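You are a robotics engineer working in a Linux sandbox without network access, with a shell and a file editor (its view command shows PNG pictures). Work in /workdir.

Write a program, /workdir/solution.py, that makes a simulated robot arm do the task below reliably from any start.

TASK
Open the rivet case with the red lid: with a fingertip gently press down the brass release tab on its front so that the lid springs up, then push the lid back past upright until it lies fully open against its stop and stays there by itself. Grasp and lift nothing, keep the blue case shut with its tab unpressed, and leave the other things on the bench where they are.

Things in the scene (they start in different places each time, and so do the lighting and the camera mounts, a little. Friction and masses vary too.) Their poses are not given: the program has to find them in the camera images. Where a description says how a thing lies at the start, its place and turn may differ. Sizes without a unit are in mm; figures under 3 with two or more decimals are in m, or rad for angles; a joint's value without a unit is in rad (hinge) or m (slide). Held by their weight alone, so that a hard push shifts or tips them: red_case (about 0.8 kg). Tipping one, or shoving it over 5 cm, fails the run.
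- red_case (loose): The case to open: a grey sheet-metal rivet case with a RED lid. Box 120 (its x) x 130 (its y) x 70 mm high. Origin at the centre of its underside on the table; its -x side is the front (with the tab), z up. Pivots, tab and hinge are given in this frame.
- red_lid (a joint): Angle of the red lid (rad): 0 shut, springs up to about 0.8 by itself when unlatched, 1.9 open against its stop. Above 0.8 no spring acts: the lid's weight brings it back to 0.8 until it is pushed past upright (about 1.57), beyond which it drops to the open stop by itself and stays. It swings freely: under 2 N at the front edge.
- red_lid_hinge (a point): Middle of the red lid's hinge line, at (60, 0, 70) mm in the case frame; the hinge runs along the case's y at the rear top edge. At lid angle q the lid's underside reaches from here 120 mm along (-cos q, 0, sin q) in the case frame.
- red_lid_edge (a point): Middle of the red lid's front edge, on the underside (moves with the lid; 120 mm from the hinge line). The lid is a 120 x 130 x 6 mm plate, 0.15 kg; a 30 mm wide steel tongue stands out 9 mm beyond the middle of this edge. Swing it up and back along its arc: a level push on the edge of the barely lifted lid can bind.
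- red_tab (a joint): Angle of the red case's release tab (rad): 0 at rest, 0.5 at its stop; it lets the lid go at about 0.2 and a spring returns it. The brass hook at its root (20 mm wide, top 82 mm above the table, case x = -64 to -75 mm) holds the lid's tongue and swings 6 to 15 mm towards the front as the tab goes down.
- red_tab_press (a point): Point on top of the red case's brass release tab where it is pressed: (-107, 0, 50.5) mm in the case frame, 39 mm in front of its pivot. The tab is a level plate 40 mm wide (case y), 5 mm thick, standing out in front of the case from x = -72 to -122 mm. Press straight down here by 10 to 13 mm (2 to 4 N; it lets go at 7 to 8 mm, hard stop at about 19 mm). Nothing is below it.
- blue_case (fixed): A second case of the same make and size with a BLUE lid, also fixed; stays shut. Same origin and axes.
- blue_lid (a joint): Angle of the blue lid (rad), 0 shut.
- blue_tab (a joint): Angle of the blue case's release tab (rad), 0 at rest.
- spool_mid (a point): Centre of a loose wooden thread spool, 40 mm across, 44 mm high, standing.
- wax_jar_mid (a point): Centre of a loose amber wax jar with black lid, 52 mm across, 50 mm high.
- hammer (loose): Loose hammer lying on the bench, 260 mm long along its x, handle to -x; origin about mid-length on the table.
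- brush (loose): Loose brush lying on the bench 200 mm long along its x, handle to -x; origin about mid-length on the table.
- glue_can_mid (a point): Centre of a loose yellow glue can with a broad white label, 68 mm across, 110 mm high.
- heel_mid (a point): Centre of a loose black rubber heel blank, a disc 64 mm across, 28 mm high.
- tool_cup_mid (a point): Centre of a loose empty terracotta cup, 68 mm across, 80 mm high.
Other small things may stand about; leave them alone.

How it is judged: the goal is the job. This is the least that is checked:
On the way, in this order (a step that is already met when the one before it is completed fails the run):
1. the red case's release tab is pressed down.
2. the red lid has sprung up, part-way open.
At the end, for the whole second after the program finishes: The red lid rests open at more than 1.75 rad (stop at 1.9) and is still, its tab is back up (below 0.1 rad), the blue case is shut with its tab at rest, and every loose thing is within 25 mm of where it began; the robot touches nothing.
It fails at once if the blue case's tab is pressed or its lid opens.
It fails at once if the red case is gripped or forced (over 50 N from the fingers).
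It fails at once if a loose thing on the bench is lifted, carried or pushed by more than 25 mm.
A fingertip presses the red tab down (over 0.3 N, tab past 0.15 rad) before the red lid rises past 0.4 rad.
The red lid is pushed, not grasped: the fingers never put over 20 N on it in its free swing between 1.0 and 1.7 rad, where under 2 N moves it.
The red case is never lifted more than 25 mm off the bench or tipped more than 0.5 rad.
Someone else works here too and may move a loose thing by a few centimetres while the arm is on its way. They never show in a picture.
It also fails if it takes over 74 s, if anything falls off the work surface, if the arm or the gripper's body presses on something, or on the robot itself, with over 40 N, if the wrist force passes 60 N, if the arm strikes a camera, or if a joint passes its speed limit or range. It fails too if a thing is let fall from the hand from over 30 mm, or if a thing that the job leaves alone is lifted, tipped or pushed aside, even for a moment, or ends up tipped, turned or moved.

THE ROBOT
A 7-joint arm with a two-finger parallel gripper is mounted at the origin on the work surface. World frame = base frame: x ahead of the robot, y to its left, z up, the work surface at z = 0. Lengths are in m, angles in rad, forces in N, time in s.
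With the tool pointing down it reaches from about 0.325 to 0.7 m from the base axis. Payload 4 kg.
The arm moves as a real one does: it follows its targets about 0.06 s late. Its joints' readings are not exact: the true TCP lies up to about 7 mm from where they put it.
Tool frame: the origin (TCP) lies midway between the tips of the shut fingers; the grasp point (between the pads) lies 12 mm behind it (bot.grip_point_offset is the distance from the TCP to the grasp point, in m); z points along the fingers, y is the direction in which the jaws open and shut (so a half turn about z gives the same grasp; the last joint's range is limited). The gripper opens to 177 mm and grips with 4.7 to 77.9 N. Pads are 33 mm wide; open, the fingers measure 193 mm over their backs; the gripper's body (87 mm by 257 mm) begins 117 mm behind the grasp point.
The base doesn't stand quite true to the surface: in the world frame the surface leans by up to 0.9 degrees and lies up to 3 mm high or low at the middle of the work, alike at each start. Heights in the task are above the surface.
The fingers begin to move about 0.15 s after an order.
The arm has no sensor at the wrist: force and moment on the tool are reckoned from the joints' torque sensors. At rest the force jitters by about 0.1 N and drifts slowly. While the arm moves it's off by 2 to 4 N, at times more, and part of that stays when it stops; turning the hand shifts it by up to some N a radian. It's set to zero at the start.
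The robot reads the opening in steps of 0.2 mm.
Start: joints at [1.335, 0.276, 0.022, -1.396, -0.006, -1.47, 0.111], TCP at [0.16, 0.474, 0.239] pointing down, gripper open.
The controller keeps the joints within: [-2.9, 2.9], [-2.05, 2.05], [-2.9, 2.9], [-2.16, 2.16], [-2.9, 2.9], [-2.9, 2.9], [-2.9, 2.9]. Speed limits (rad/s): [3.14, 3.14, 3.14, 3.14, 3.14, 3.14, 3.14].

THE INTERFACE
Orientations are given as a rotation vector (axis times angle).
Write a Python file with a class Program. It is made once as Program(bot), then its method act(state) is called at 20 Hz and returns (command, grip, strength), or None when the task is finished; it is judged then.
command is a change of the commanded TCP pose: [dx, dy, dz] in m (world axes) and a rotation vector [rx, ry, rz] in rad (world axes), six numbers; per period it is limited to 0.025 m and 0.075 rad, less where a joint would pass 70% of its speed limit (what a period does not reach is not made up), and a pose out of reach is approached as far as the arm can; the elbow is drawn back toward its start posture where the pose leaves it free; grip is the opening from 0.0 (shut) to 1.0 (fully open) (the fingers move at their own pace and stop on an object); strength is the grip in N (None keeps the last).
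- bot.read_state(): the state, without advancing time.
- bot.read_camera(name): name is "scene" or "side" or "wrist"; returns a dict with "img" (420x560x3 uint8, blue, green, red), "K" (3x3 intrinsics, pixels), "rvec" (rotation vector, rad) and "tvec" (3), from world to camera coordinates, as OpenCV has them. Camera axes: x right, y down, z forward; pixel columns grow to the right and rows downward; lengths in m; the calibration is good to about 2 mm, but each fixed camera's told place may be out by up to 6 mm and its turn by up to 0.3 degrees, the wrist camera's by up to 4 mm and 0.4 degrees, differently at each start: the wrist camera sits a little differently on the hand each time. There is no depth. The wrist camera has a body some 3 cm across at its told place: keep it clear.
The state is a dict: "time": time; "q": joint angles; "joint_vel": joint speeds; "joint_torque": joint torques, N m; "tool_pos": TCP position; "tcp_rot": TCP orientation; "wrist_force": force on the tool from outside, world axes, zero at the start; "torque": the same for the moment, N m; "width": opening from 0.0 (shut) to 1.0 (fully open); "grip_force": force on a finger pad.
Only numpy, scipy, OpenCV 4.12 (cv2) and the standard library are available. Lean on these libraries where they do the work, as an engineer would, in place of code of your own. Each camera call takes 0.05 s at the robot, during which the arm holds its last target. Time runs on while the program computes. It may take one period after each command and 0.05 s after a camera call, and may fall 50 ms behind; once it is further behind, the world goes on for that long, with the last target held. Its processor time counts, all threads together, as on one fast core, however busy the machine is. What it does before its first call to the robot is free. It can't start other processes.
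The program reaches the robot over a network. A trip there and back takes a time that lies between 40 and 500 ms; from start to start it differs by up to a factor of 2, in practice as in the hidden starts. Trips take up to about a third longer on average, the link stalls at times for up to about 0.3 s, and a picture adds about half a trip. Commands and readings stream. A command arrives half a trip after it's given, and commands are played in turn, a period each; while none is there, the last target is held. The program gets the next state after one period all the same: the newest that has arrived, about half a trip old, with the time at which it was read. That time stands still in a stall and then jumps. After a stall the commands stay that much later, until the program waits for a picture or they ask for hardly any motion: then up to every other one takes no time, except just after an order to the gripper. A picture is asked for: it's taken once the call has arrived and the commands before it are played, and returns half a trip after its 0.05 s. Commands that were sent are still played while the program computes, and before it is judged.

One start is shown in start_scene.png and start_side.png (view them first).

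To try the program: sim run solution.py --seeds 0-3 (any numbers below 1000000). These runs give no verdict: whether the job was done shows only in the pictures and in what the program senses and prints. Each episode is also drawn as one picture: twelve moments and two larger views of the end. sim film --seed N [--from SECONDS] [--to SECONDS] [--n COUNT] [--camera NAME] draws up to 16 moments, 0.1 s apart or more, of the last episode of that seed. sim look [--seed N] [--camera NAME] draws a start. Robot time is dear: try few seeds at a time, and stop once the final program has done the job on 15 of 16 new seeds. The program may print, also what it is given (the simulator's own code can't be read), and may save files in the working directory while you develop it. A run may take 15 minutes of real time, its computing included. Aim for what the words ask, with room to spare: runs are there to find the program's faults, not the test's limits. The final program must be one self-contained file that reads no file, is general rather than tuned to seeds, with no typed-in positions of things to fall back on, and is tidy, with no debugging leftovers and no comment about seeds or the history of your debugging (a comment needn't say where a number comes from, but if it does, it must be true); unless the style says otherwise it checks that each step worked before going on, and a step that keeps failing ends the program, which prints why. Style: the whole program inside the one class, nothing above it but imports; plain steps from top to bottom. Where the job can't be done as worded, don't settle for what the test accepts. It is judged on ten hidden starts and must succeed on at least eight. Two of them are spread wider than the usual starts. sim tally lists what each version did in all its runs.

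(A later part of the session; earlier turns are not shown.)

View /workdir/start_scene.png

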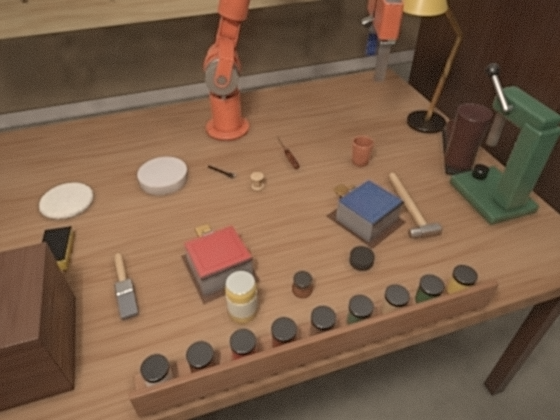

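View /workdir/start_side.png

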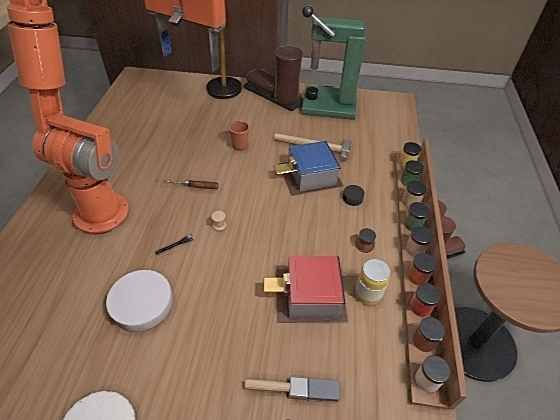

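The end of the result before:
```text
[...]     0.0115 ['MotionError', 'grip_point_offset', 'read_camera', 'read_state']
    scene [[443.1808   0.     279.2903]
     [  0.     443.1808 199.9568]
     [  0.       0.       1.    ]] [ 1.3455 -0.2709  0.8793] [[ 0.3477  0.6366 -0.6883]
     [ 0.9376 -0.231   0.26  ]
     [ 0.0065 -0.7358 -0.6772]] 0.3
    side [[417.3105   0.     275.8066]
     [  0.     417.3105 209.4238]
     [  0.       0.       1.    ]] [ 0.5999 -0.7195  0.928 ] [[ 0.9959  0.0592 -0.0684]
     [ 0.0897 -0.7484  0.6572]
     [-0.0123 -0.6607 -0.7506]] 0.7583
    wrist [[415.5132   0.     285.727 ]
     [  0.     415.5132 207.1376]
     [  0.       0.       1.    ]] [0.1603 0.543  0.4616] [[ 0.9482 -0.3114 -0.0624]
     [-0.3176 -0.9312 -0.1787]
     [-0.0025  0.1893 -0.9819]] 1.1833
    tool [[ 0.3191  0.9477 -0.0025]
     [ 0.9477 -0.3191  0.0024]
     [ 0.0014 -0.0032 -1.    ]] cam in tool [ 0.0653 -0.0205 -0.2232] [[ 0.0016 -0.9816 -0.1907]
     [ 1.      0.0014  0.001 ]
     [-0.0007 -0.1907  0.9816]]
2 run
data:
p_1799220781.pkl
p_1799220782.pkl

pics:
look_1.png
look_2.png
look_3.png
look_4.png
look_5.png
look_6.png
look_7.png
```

```bash
cd /workdir; python3 -c "
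import cv2,numpy as np,pickle,glob
rows=[]
for f in sorted(glob.glob('data/p_*')):
    d=pickle.load(open(f,'rb'));print(d['wrist'].keys())
    rows.append(np.hstack([d[n]['img'] for n in ['scene','side','wrist']]))
cv2.imwrite('m.png',np.vstack(rows))
a=cv2.imread('start_side.png')
cv2.imwrite('z.png',cv2.resize(a[230:350,240:400],None,fx=6,fy=6,interpolation=cv2.INTER_CUBIC))
"
```

View /workdir/m.png

View /workdir/z.png

```text
dict_keys(['img', 'K', 'rvec', 'tvec'])
dict_keys(['img', 'K', 'rvec', 'tvec'])
```

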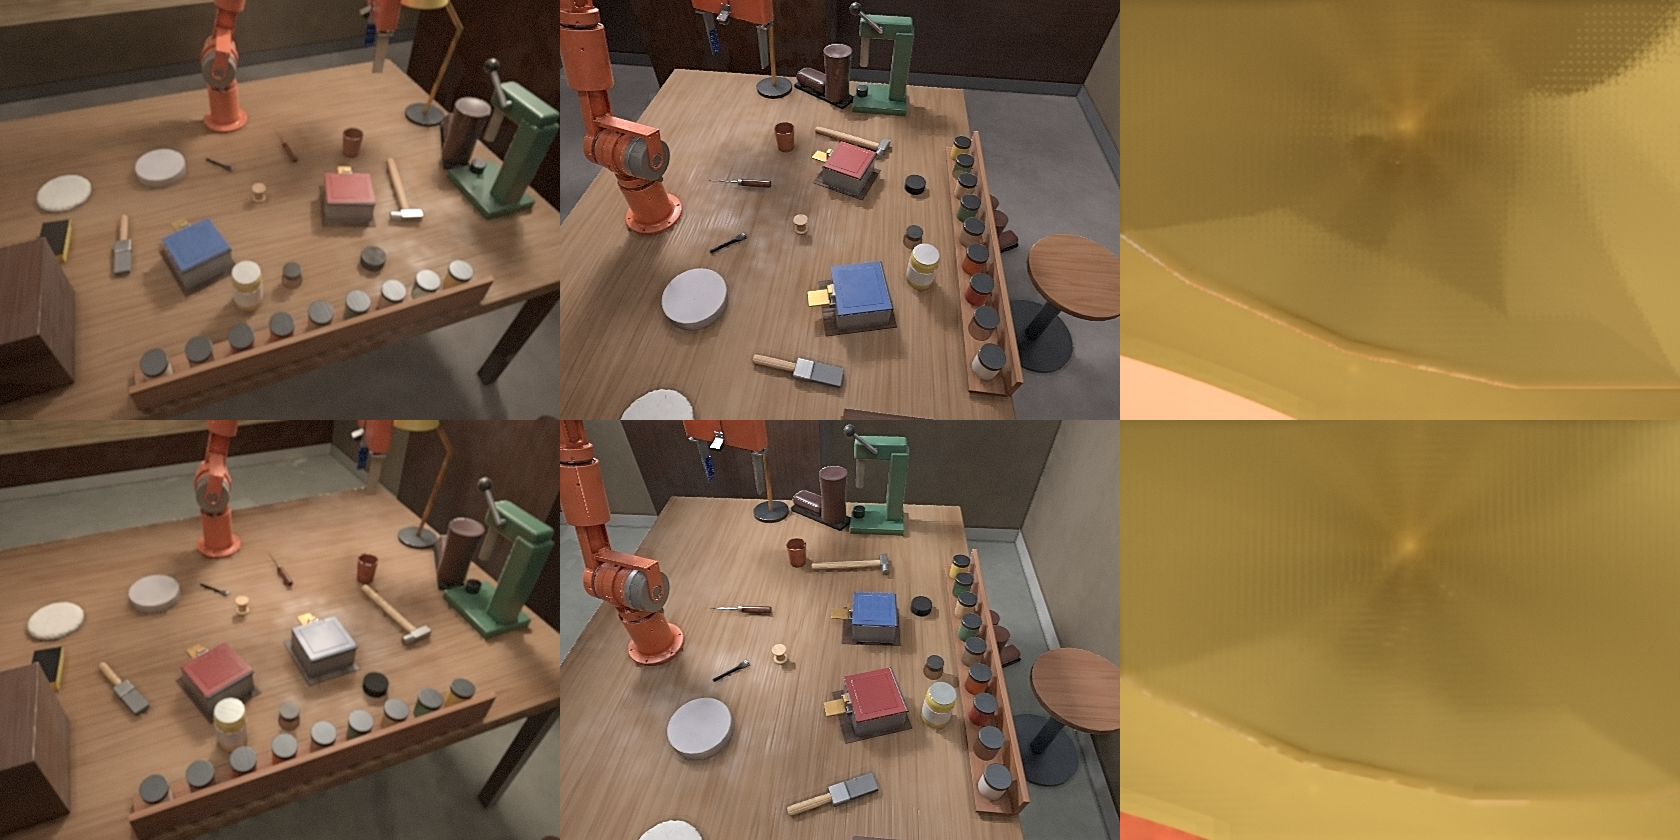

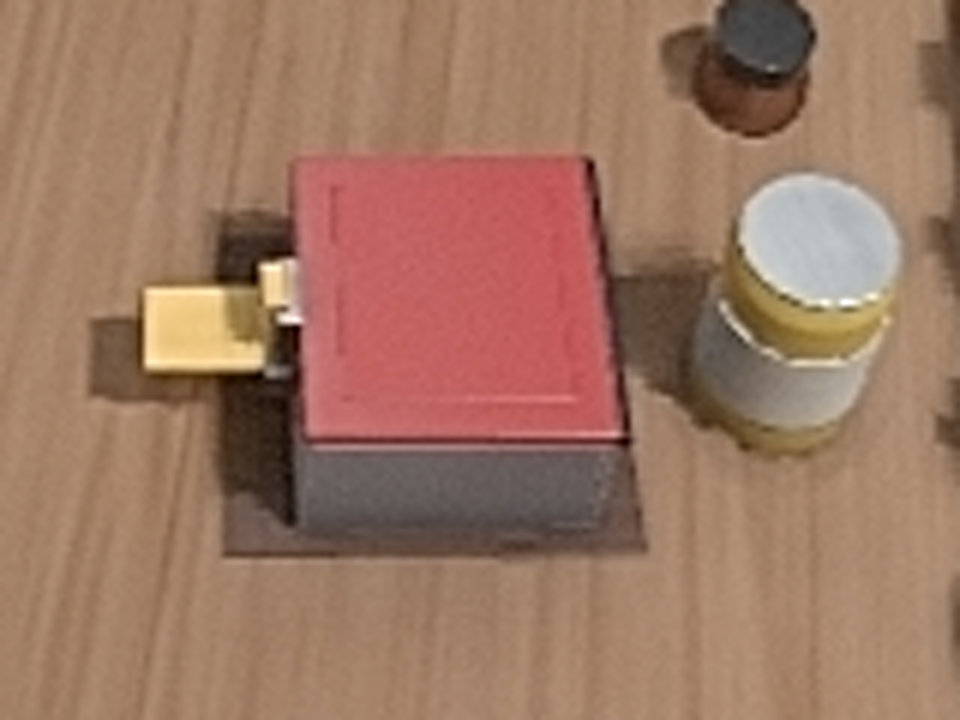

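```bash
cd /workdir; cat > t1.py <<'E'
import cv2,numpy as np,pickle,glob
rows=[]
ims=[cv2.imread(f'pics/look_{i}.png') for i in range(1,7)]
for f in sorted(glob.glob('data/p_*')):
    ims.append(pickle.load(open(f,'rb'))['side']['img'])
ims.append(cv2.imread('start_side.png'))
out=[]
for im in ims:
    lab=cv2.cvtColor(cv2.GaussianBlur(im,(0,0),1),cv2.COLOR_BGR2Lab).astype(np.float32)
    a,b=lab[...,1]-128,lab[...,2]-128
    out.append(np.clip(128+5*(a-b),0,255).astype(np.uint8))
cv2.imwrite('m.png',np.vstack([np.hstack(out[i:i+3]) for i in (0,3,6)]))
E
python3 t1.py
cat > probe2.py <<'E'
import numpy as np, cv2, pickle, time
from scipy.spatial.transform import Rotation as R
class Program:
    def __init__(s,bot):
        s.bot=bot; s.log=[]; s.g=s.run(); s.grip=0.
        np.set_printoptions(precision=4,suppress=True)
    def act(s,st):
        s.st=st; s.log.append(('st',st))
        r=next(s.g,None)
        if r is None: pickle.dump(s.log,open(f'data/q_{time.time():.0f}.pkl','wb'))
        return r
    def cam(s,n):
        c=s.bot.read_camera(n); s.log.append((n,c)); return c
    def move(s,p,r,v=0.2):
        dp=p-s.p; dr=(r*s.r.inv()).as_rotvec()
        n=int(max(np.linalg.norm(dp)/v,np.linalg.norm(dr)/0.6,0.3)*1.5/0.05)+1
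        u=np.linspace(0,1,n+1); u=3*u**2-2*u**3
        for d in np.diff(u): yield np.r_[dp*d,dr*d],s.grip,20
        s.p,s.r=p,r
        for i in range(16): yield np.zeros(6),s.grip,20
        print(s.st['time'],'err',s.st['tool_pos']-p,(R.from_rotvec(s.st['tcp_rot'])*r.inv()).as_rotvec(),s.st['wrist_force'],s.st['q'])
    def run(s):
        s.p=s.st['tool_pos'].copy(); s.r=R.from_rotvec(s.st['tcp_rot'])
        s.cam('scene'); c=s.cam('side')
        lab=cv2.cvtColor(cv2.GaussianBlur(c['img'],(0,0),1),cv2.COLOR_BGR2Lab).astype(np.float32)
        m=((lab[...,1]-lab[...,2]>8)&(lab[...,1]>145)).astype(np.uint8)
        Rm=R.from_rotvec(np.ravel(c['rvec'])).as_matrix()
        H=c['K']@np.c_[Rm[:,0],Rm[:,1],Rm[:,2]*0.076+np.ravel(c['tvec'])]
        best=None
        for k in cv2.findContours(m,cv2.RETR_EXTERNAL,cv2.CHAIN_APPROX_NONE)[0]:
            w=cv2.perspectiveTransform(k.astype(np.float32),np.linalg.inv(H))
            rc=cv2.minAreaRect(w*1000); e=abs(rc[1][0]-125)+abs(rc[1][1]-125)
            if best is None or e<best[0]: best=(e,rc)
        print(best)
        xy=np.array(best[1][0])/1000; yaw=np.radians((best[1][2]+45)%90-45)
        def P(x,z): return np.r_[xy+x*np.array([np.cos(yaw),np.sin(yaw)]),z]
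        def O(t): return R.from_euler('z',yaw)*R.from_euler('y',-t)*R.from_euler('x',np.pi)
        yield from s.move(P(-0.09,0.24),O(0.15))
        s.cam('wrist');s.cam('side');s.cam('scene')
        yield from s.move(P(-0.115,0.13),O(0.25))
        s.cam('wrist');s.cam('side');s.cam('scene')
        yield from s.move(P(-0.115,0.09),O(0.0))
        s.cam('wrist');s.cam('side');s.cam('scene')
E
sim run probe2.py --seeds 0-1
```

View /workdir/m.png

```text
seed 0: ran (13.76 s)
  peaks (forces smoothed over 0.04 s; joint_speed as a share of its limit): {'wrist_N': 2.63, 'joint_speed': 0.22}
  printed:
    (17.732688903808594, ((541.5175170898438, 227.61358642578125), (136.19459533691406, 118.46190643310547), 71.00332641601562))
    5.4667 err [ 0.0021 -0.0005  0.0003] [-0.0021  0.0013 -0.0003] [ 1.883  -4.6565  0.0056] [ 0.853   0.2948 -0.1967 -1.4119 -0.0716 -1.3615  1.0106]
    8.4333 err [ 0.0015 -0.0018  0.0004] [-0.0027  0.0022 -0.002 ] [ 1.0345 -5.1371  1.9089] [ 0.9594  0.2848 -0.1686 -1.7685 -0.2136 -0.9988  1.2405]
    11.1083 err [ 0.001  -0.0004  0.0004] [-0.0007  0.0024  0.0004] [ 1.9135 -4.6907 -1.5368] [ 0.6966  0.4041 -0.0618 -1.6338  0.0281 -1.1068  0.9582]
seed 1: ran (15.77 s)
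  peaks (forces smoothed over 0.04 s; joint_speed as a share of its limit): {'wrist_N': 1.62, 'joint_speed': 0.21}
  printed:
    (9.88140869140625, ((631.1143188476562, -169.2764892578125), (118.954833984375, 128.83624267578125), 18.265953063964844))
    7.4333 err [ 0.0013 -0.0012  0.0002] [-0.0032  0.0012 -0.0003] [-3.2449 -0.1445  0.2594] [-0.2084  0.3994 -0.1646 -1.2345  0.1563 -1.3967 -0.6934]
    10.3 err [ 0.0015 -0.001   0.0004] [-0.0029 -0.0002 -0.0007] [-1.0234 -0.5844 -1.0155] [-0.3259  0.3475 -0.09   -1.61    0.2289 -1.0068 -0.8314]
    13.0833 err [ 0.0019 -0.0014  0.0001] [-0.0037 -0.0003 -0.0003] [-1.785   1.2428  1.1585] [-0.2499  0.5097 -0.0446 -1.4676  0.0199 -1.1634 -0.6152]
seed 0 drawn, picture: /workdir/pics/film_4_0.png
seed 1 drawn, picture: /workdir/pics/film_4_1.png
2 run
```

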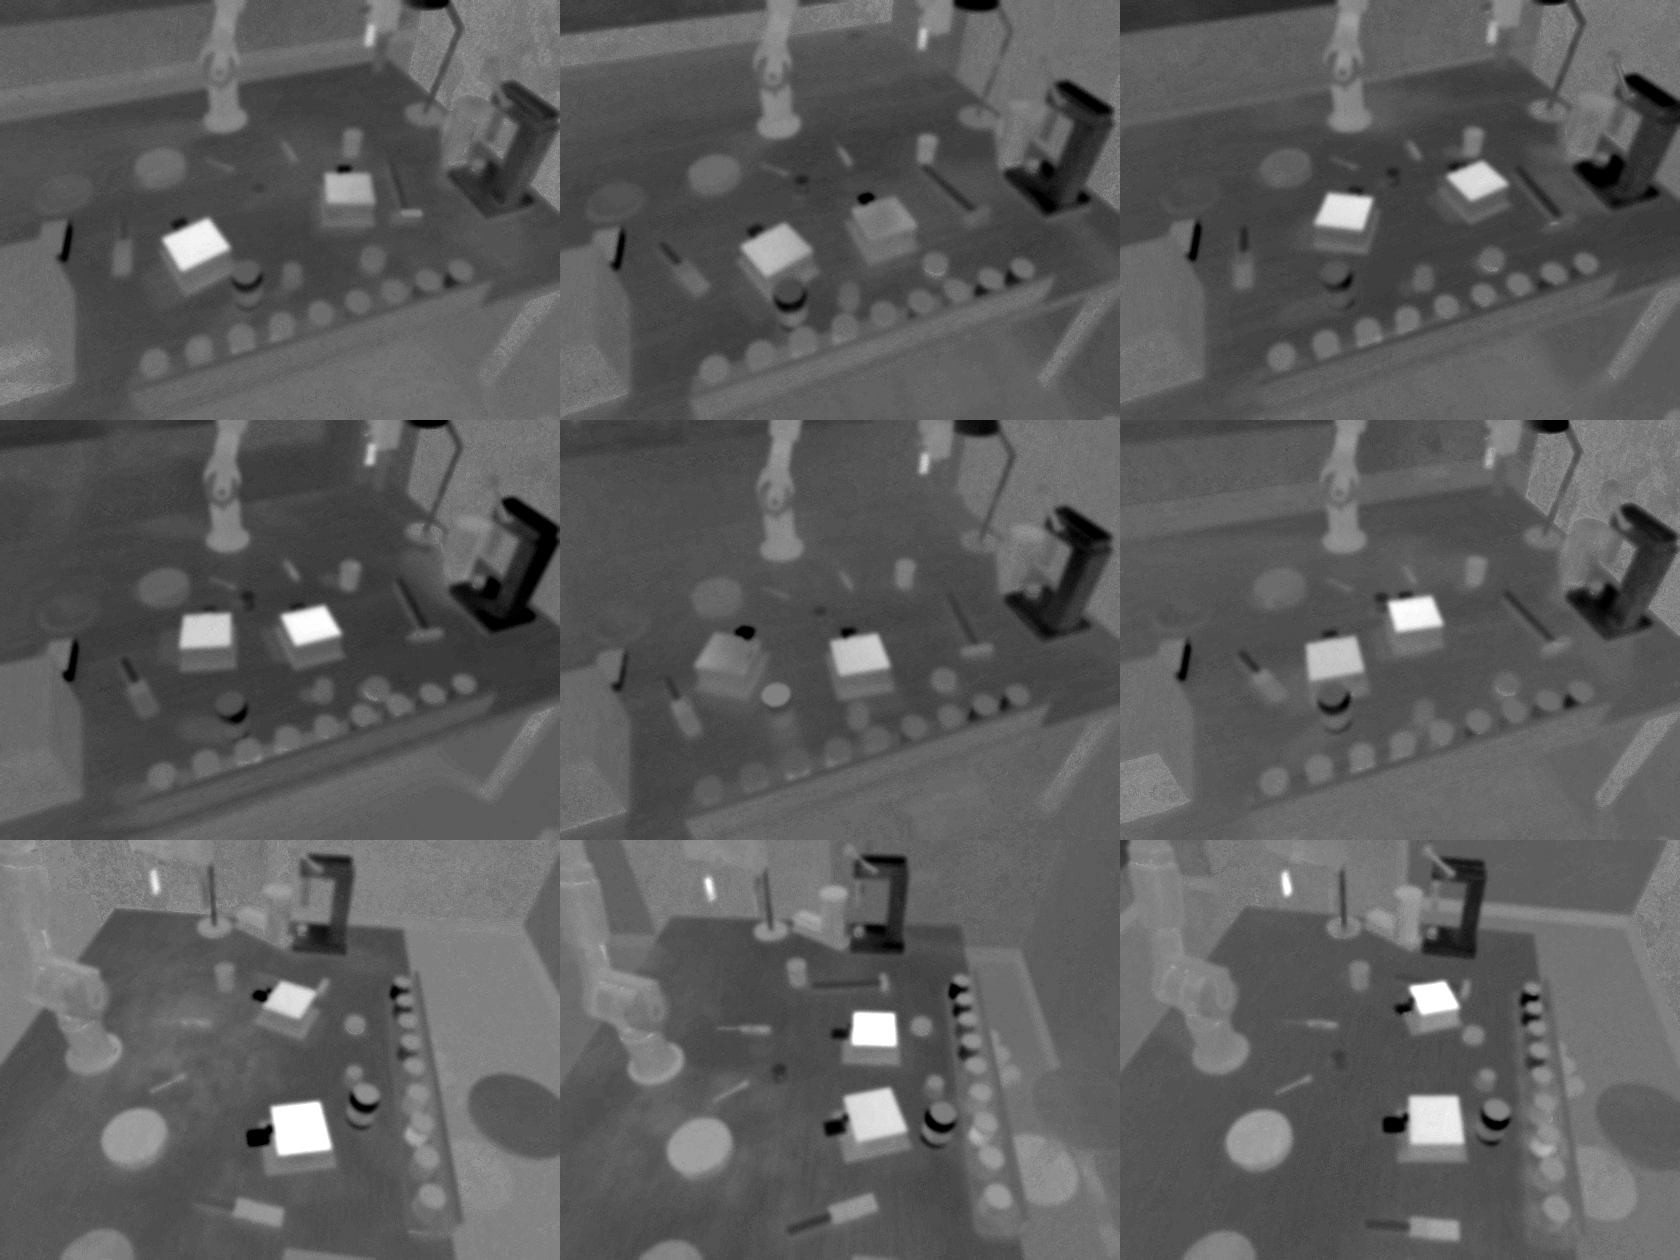

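```bash
cd /workdir; cat > mont.py <<'E'
import cv2,numpy as np,pickle,glob,sys
rows=[]
for f in sorted(glob.glob('data/q_*')):
    L=pickle.load(open(f,'rb'))
    rows.append(np.hstack([c['img'] for n,c in L if n=='wrist']))
rows.append(np.hstack([c['img'] for n,c in L if n=='side'][1:]))
cv2.imwrite('m.png',np.vstack(rows))
E
python3 mont.py
```

View /workdir/m.png

View /workdir/pics/film_4_0.png

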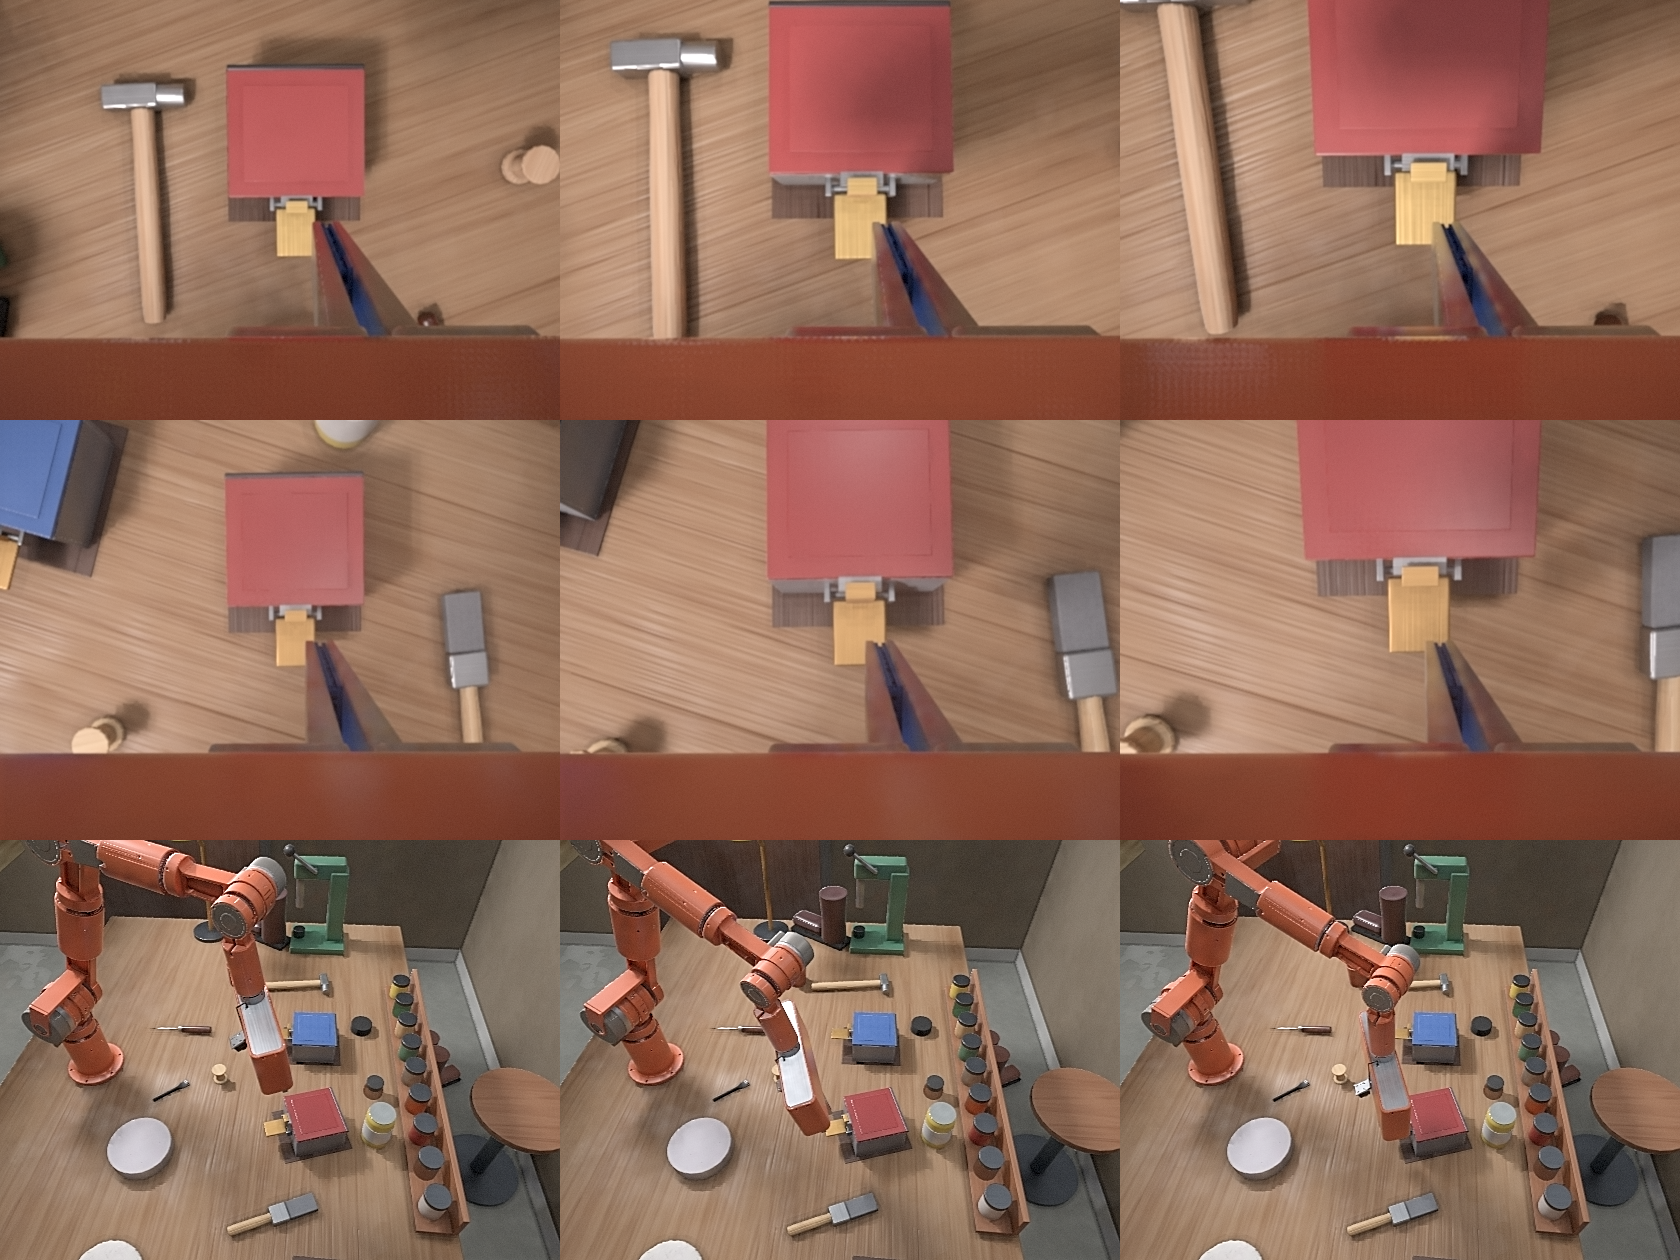

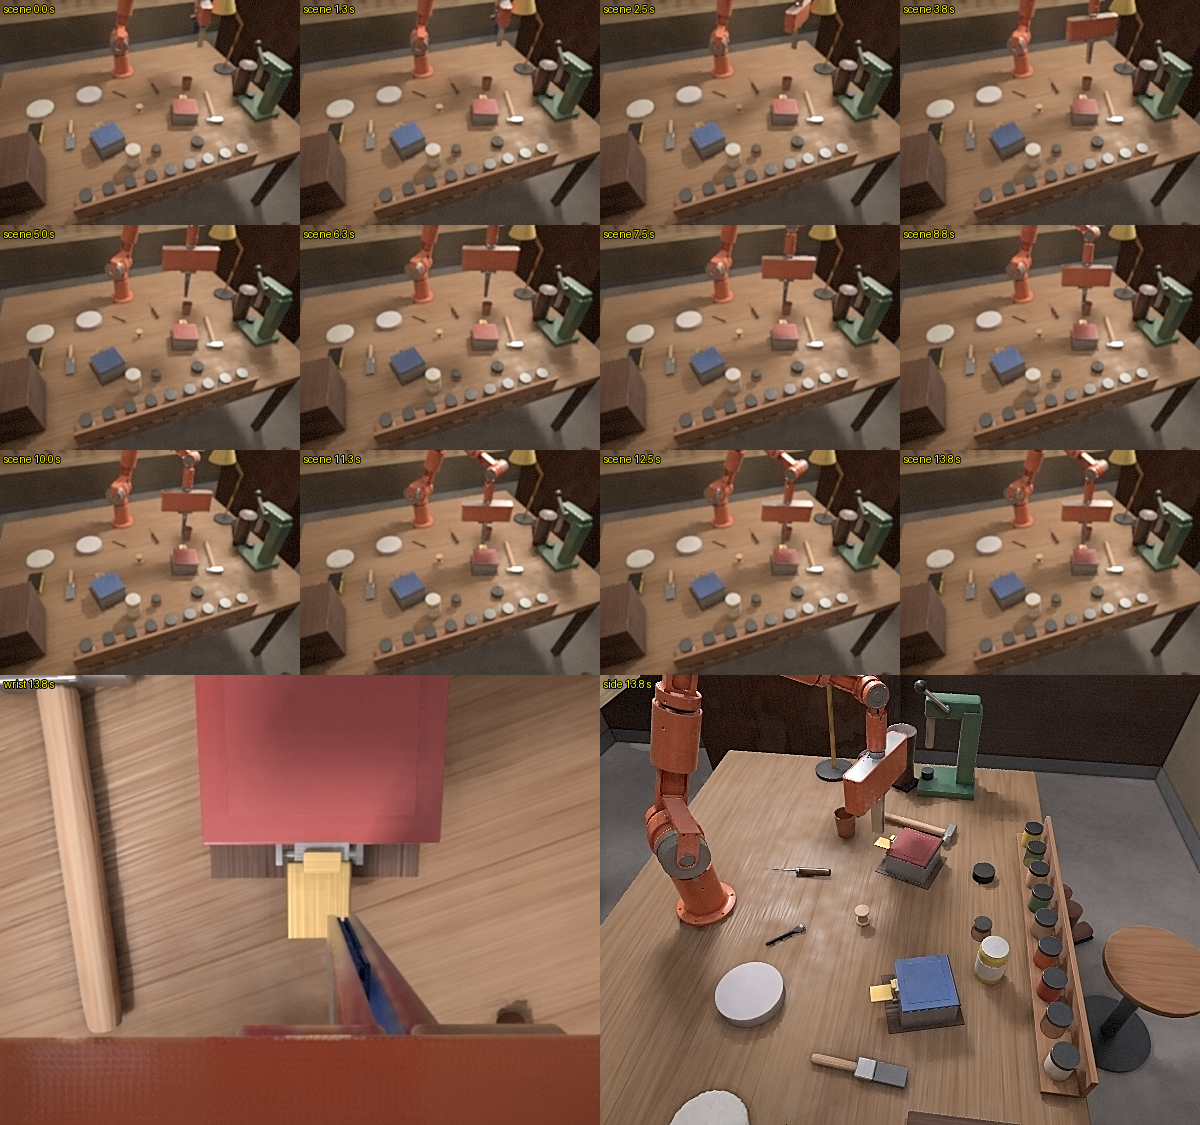

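```bash
cd /workdir; cat > t2.py <<'E'
import cv2,numpy as np,pickle,glob,sys
from scipy.spatial.transform import Rotation as R
rows=[]
for f in sorted(glob.glob('data/q_*')):
    L=pickle.load(open(f,'rb')); row=[]; cams=[]
    for n,c in L:
        if n=='st': st=c
        else: cams.append((n,c,st))
    for n,c,st in cams[-3:]:
        Rt=R.from_rotvec(st['tcp_rot'])
        P=st['tool_pos']+Rt.apply([[0,0,0],[.0165,0,0],[-.0165,0,0],[.0165,0,-.05],[-.0165,0,-.05]])
        uv=cv2.projectPoints(P,c['rvec'],c['tvec'],c['K'],None)[0][:,0]
        u,v=uv[0].astype(int); h=45;s=6
        im=cv2.resize(c['img'][v-h:v+h,u-h:u+h],None,fx=s,fy=s,interpolation=cv2.INTER_CUBIC)
        for p in uv: cv2.circle(im,tuple(((p-[u-h,v-h]+.5)*s).astype(int)),3,(0,255,0),-1)
        row.append(im)
    rows.append(np.hstack(row))
cv2.imwrite('m.png',np.vstack(rows))
E
python3 t2.py
```

View /workdir/m.png

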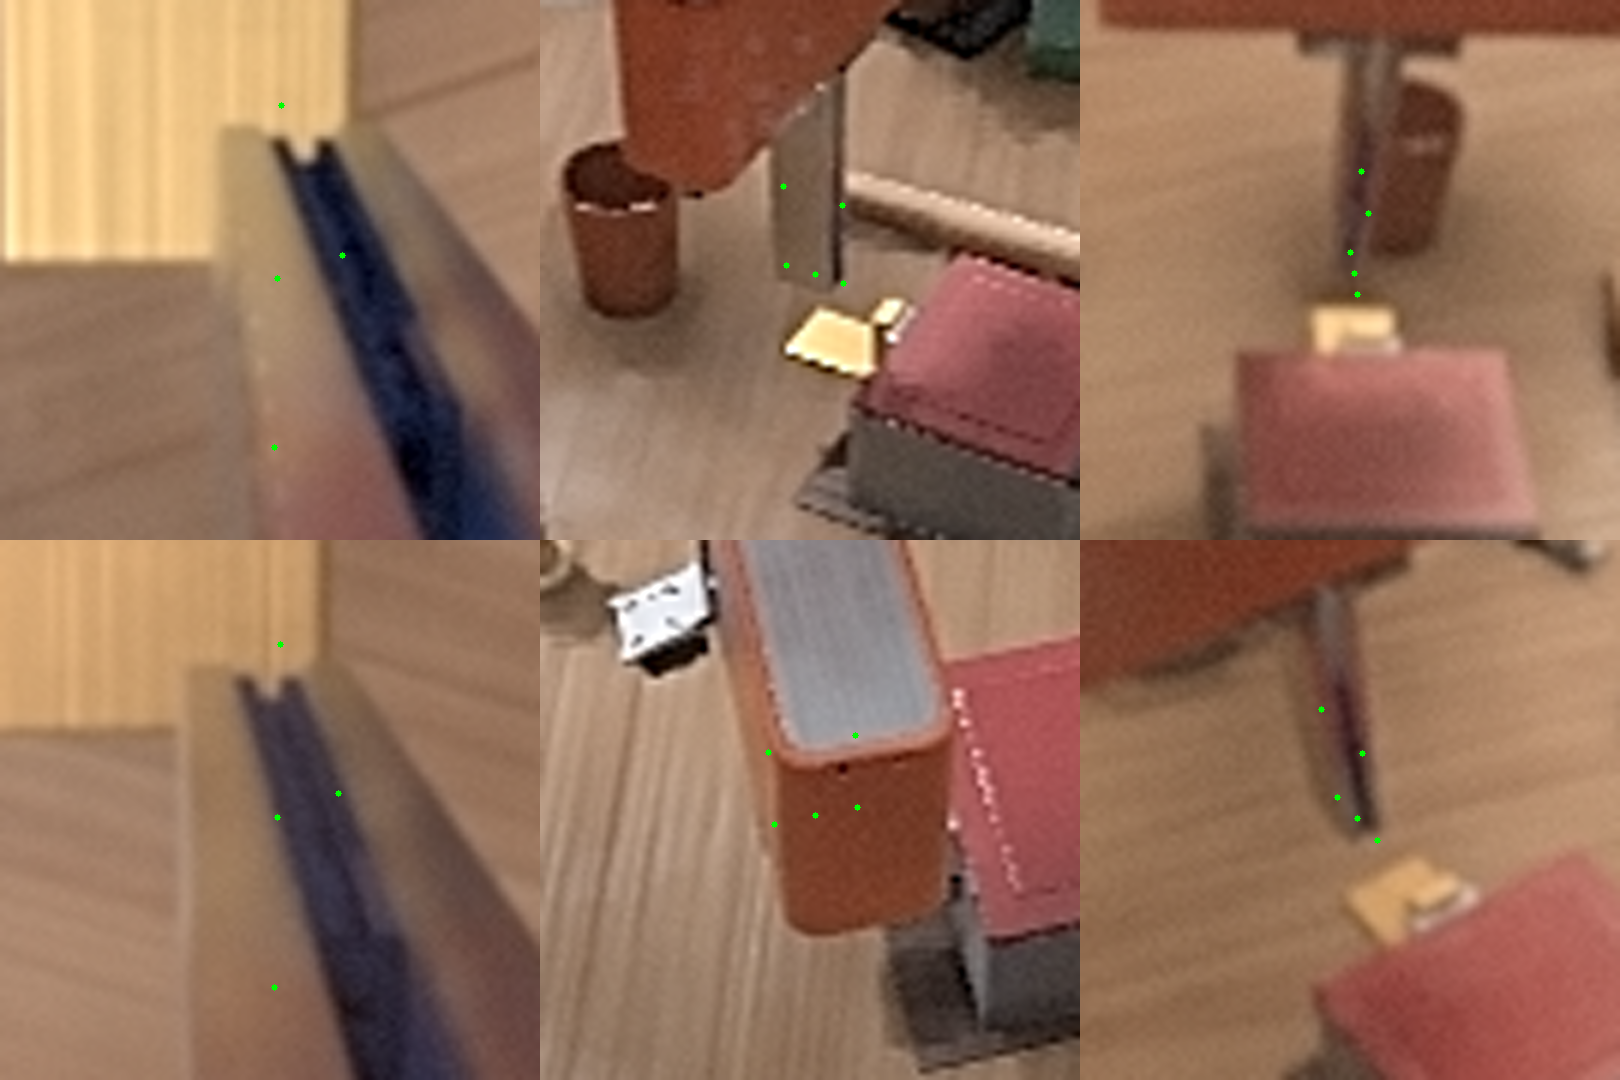

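```bash
cd /workdir; cat > solution.py <<'E'
import cv2
import numpy as np
from scipy.ndimage import map_coordinates
from scipy.optimize import least_squares
from scipy.spatial.transform import Rotation


class Program:
    """Opens the red rivet case with the shut fingers: press the tab, then swing the lid over.

    A case pose is (x, y, z, yaw) of the case's origin in the world. Lengths are in m.
    """

    class Failed(Exception):
        """A step did not work; the message says why."""

    PERIOD = 0.05

    # The case, in its own frame.
    HINGE = np.array([0.060, 0.0, 0.070])
    LID_LENGTH, LID_WIDTH, LID_THICKNESS = 0.120, 0.130, 0.006
    LID_TOP = 0.076
    TAB_TOP = 0.0505

    # The fingertip is a flat blade; its front corner, this far from the TCP, does the work.
    CORNER = np.array([0.0155, 0.0, 0.0])

    def __init__(self, bot):
        cv2.setNumThreads(1)
        self.bot = bot
        self.state = None
        self.steps = self.job()

    def act(self, state):
        self.state = state
        try:
            return next(self.steps), 0.0, 20.0
        except StopIteration:
            print("Done: the red lid lies open against its stop.")
        except self.Failed as why:
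            print(f"Stopped: {why}")
        return None

    def job(self):
        yield

    # ---------------------------------------------------------------- vision

    def picture(self, camera):
        return self.prepare(self.bot.read_camera(camera))

    @staticmethod
    def prepare(shot):
        """Adds colour maps: 'crimson' is high on the lids and low on brass, 'red' marks the red lid."""
        smooth = cv2.GaussianBlur(shot["img"], (0, 0), 1.0).astype(np.float32) / 255
        _, a, b = cv2.split(cv2.cvtColor(smooth, cv2.COLOR_BGR2Lab))
        return dict(shot, crimson=a - b, red=((a > 14) & (b < 0.75 * a) & (b > -0.5 * a)).astype(np.uint8))

    @staticmethod
    def to_world(case, points):
        return Rotation.from_euler("z", case[3]).apply(points) + case[:3]

    def project(self, shot, case, points):
        world = self.to_world(case, np.reshape(points, (-1, 3)))
        return cv2.projectPoints(world, shot["rvec"], shot["tvec"], shot["K"], None)[0][:, 0]

    @staticmethod
    def sample(image, pixels):
        """Image values at the pixels; NaN outside the picture."""
        return map_coordinates(image, [pixels[..., 1], pixels[..., 0]], np.float32, order=1, cval=np.nan)

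    @staticmethod
    def patch(xs, ys, z):
        """A level grid of points over the ranges xs and ys."""
        return np.array([[x, y, z] for x in np.linspace(*xs, 7) for y in np.linspace(*ys, 7)])

    def brass(self, shot, case):
        """How yellow the picture is where this pose puts the tab."""
        tab = self.patch((-0.105, -0.085), (-0.012, 0.012), self.TAB_TOP)
        return -np.mean(np.nan_to_num(self.sample(shot["crimson"], self.project(shot, case, tab))))

    def find_lid(self, shot):
        """Case pose from the red patch most like the shut lid in size and shape, and its misfit."""
        turn = cv2.Rodrigues(np.asarray(shot["rvec"], float))[0]
        lid_plane = shot["K"] @ np.c_[turn[:, :2], turn[:, 2] * self.LID_TOP + np.ravel(shot["tvec"])]
        best = (np.inf, None)
        for contour in cv2.findContours(shot["red"], cv2.RETR_EXTERNAL, cv2.CHAIN_APPROX_SIMPLE)[0]:
            if cv2.contourArea(contour) < 300:
                continue
            outline = cv2.perspectiveTransform(contour.astype(np.float32), np.linalg.inv(lid_plane))
            centre, sides, angle = cv2.minAreaRect(outline)
            side = np.sqrt(cv2.contourArea(cv2.convexHull(outline)))
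            misfit = np.abs(np.r_[sides, side] - (self.LID_LENGTH + self.LID_WIDTH) / 2).max()
            if misfit < best[0]:
                yaws = np.radians(angle % 90 + np.array([-90, 0]))
                poses = [np.array([*centre, 0.0, yaw]) for yaw in yaws]
                best = (misfit, max(poses, key=lambda pose: self.brass(shot, pose)))
                print('   brass', [round(float(self.brass(shot,p)),1) for p in poses], np.round(sides,3))
        return best

    def fit_edges(self, shot, case):
        """Refines a pose on the shut lid's front and side edges; None if they are not there."""
        front, half = -self.LID_LENGTH / 2, self.LID_WIDTH / 2
        points, outward = [], []
        for sign in (-1, 1):
            points += [[x, sign * half, self.LID_TOP] for x in np.linspace(front + 0.008, 0.045, 20)]
            points += [[front, sign * y, self.LID_TOP] for y in np.linspace(0.030, half - 0.008, 10)]
            outward += [[0, sign, 0]] * 20 + [[-1, 0, 0]] * 10
        points, outward = np.array(points), np.array(outward)
        for reach in (20, 6):
            pixels = self.project(shot, case, points)
            normals = self.project(shot, case, points + 0.001 * outward) - pixels
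            normals /= np.linalg.norm(normals, axis=1, keepdims=True)
            offsets = np.arange(-reach, reach + 0.1, 0.25)
            rays = pixels[:, None] + offsets[:, None] * normals[:, None]
            fall = (self.sample(shot["crimson"], rays - 1.5 * normals[:, None])
                    - self.sample(shot["crimson"], rays + 1.5 * normals[:, None]))
            fall = np.nan_to_num(fall)
            edges = rays[np.arange(len(rays)), fall.argmax(axis=1)]
            seen = fall.max(axis=1) > 3

            def gaps(pose):
                return np.sum((self.project(shot, pose, points) - edges) * normals, axis=1) * seen

            case = least_squares(gaps, case, loss="soft_l1", f_scale=0.5, x_scale=[1, 1, 1, 10]).x
        good = seen & (np.abs(gaps(case)) < 1.5)
        counts = [good[outward @ way > 0].sum() for way in ([-1, 0, 0], [0, 1, 0], [0, -1, 0])]
        print('   counts',counts, np.median(fall.max(axis=1)), np.std(gaps(case)))
        return case if min(counts) >= 7 and abs(case[2]) < 0.025 else None
E
cat > t3.py <<'E'
import cv2,numpy as np,pickle,glob,sys,time
from solution import Program
np.set_printoptions(precision=4,suppress=True)
P=Program(None)
for f in sorted(glob.glob('data/q_*')):
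    L=pickle.load(open(f,'rb')); print(f); case=None
    for i,(n,c) in enumerate([x for x in L if x[0]!='st']):
        if i>1 and n!='wrist': continue
        t=time.time()
        s=P.prepare(c); m,p=P.find_lid(s); print(n,m,p)
        if n=='wrist':
            case=P.fit_edges(s,p if case is None else case); print('  fit',case,time.time()-t)
ims=[cv2.imread(f'pics/look_{i}.png') for i in range(1,7)]+[c['img'] for n,c in L if n=='wrist']
out=[]
for im in ims:
    s=P.prepare({'img':im}); o=im.copy(); o[s['red']>0]=(0,255,0); out.append(o)
cv2.imwrite('m.png',np.vstack([np.hstack(out[i:i+3]) for i in (0,3,6)]))
E
python3 t3.py
```

View /workdir/m.png

```text
data/q_1799220899.pkl
   brass [6.6, 9.8] [0.123 0.112]
scene 0.012856297194957733 [0.5352 0.2304 0.     1.2469]
   brass [33.2, 2.0] [0.142 0.123]
side 0.016771793365478516 [ 0.5416  0.2279  0.     -0.3306]
   brass [-1.0, 8.9] [0.015 0.058]
   brass [29.1, 8.7] [0.13  0.122]
wrist 0.0046373456716537476 [ 0.5406  0.2382  0.     -0.3295]
   counts [np.int64(20), np.int64(20), np.int64(20)] 12.601883 0.34292320126555575
  fit [ 0.5407  0.2381 -0.0008 -0.3204] 0.060413360595703125
   brass [-0.0, 0.0] [0.047 0.009]
   brass [-0.7, 10.3] [0.027 0.069]
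   brass [27.0, 7.4] [0.128 0.121]
wrist 0.003889024257659912 [ 0.539   0.238   0.     -0.3275]
   counts [np.int64(20), np.int64(20), np.int64(20)] 11.100877 0.3622319290591835
  fit [ 0.5401  0.2375 -0.0034 -0.3231] 0.06708931922912598
   brass [-0.0, -0.4] [0.03  0.007]
   brass [-0.9, -2.5] [0.041 0.021]
   brass [22.4, 8.2] [0.128 0.082]
wrist 0.04267774522304535 [ 0.5221  0.243   0.     -0.329 ]
   counts [np.int64(20), np.int64(15), np.int64(15)] 9.568642 0.39076399590240773
  fit [ 0.5408  0.2365 -0.0031 -0.3233] 0.07032132148742676
data/q_1799220907.pkl
   brass [10.2, 14.2] [0.116 0.122]
scene 0.009360134601593018 [ 0.638  -0.1665  0.      0.3238]
   brass [7.0, 25.9] [0.122 0.132]
side 0.007388249039649963 [ 0.6311 -0.1692  0.      0.322 ]
   brass [-0.0, -0.3] [0.025 0.09 ]
   brass [9.0, 20.5] [0.123 0.13 ]
wrist 0.005322009325027466 [ 0.6332 -0.1586  0.      0.3333]
   counts [np.int64(20), np.int64(20), np.int64(20)] 10.2687645 0.35209388022645355
  fit [ 0.6334 -0.1583  0.0003  0.3314] 0.027980804443359375
   brass [-0.0, -0.0] [0.054 0.039]
   brass [9.3, 20.7] [0.115 0.13 ]
wrist 0.010106697678565979 [ 0.6293 -0.1604  0.      0.33  ]
   counts [np.int64(20), np.int64(20), np.int64(20)] 10.535173 0.48450051590953613
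  fit [ 0.6326 -0.1588 -0.      0.3313] 0.031854867935180664
   brass [6.8, -0.0] [0.007 0.029]
   brass [-1.3, -1.1] [0.036 0.012]
   brass [8.5, 14.8] [0.074 0.13 ]
wrist 0.051325760781764984 [ 0.6093 -0.1657  0.      0.3203]
   counts [np.int64(20), np.int64(13), np.int64(13)] 8.308044 0.32371227045836576
  fit [ 0.6325 -0.1578 -0.0004  0.3325] 0.03349781036376953
```

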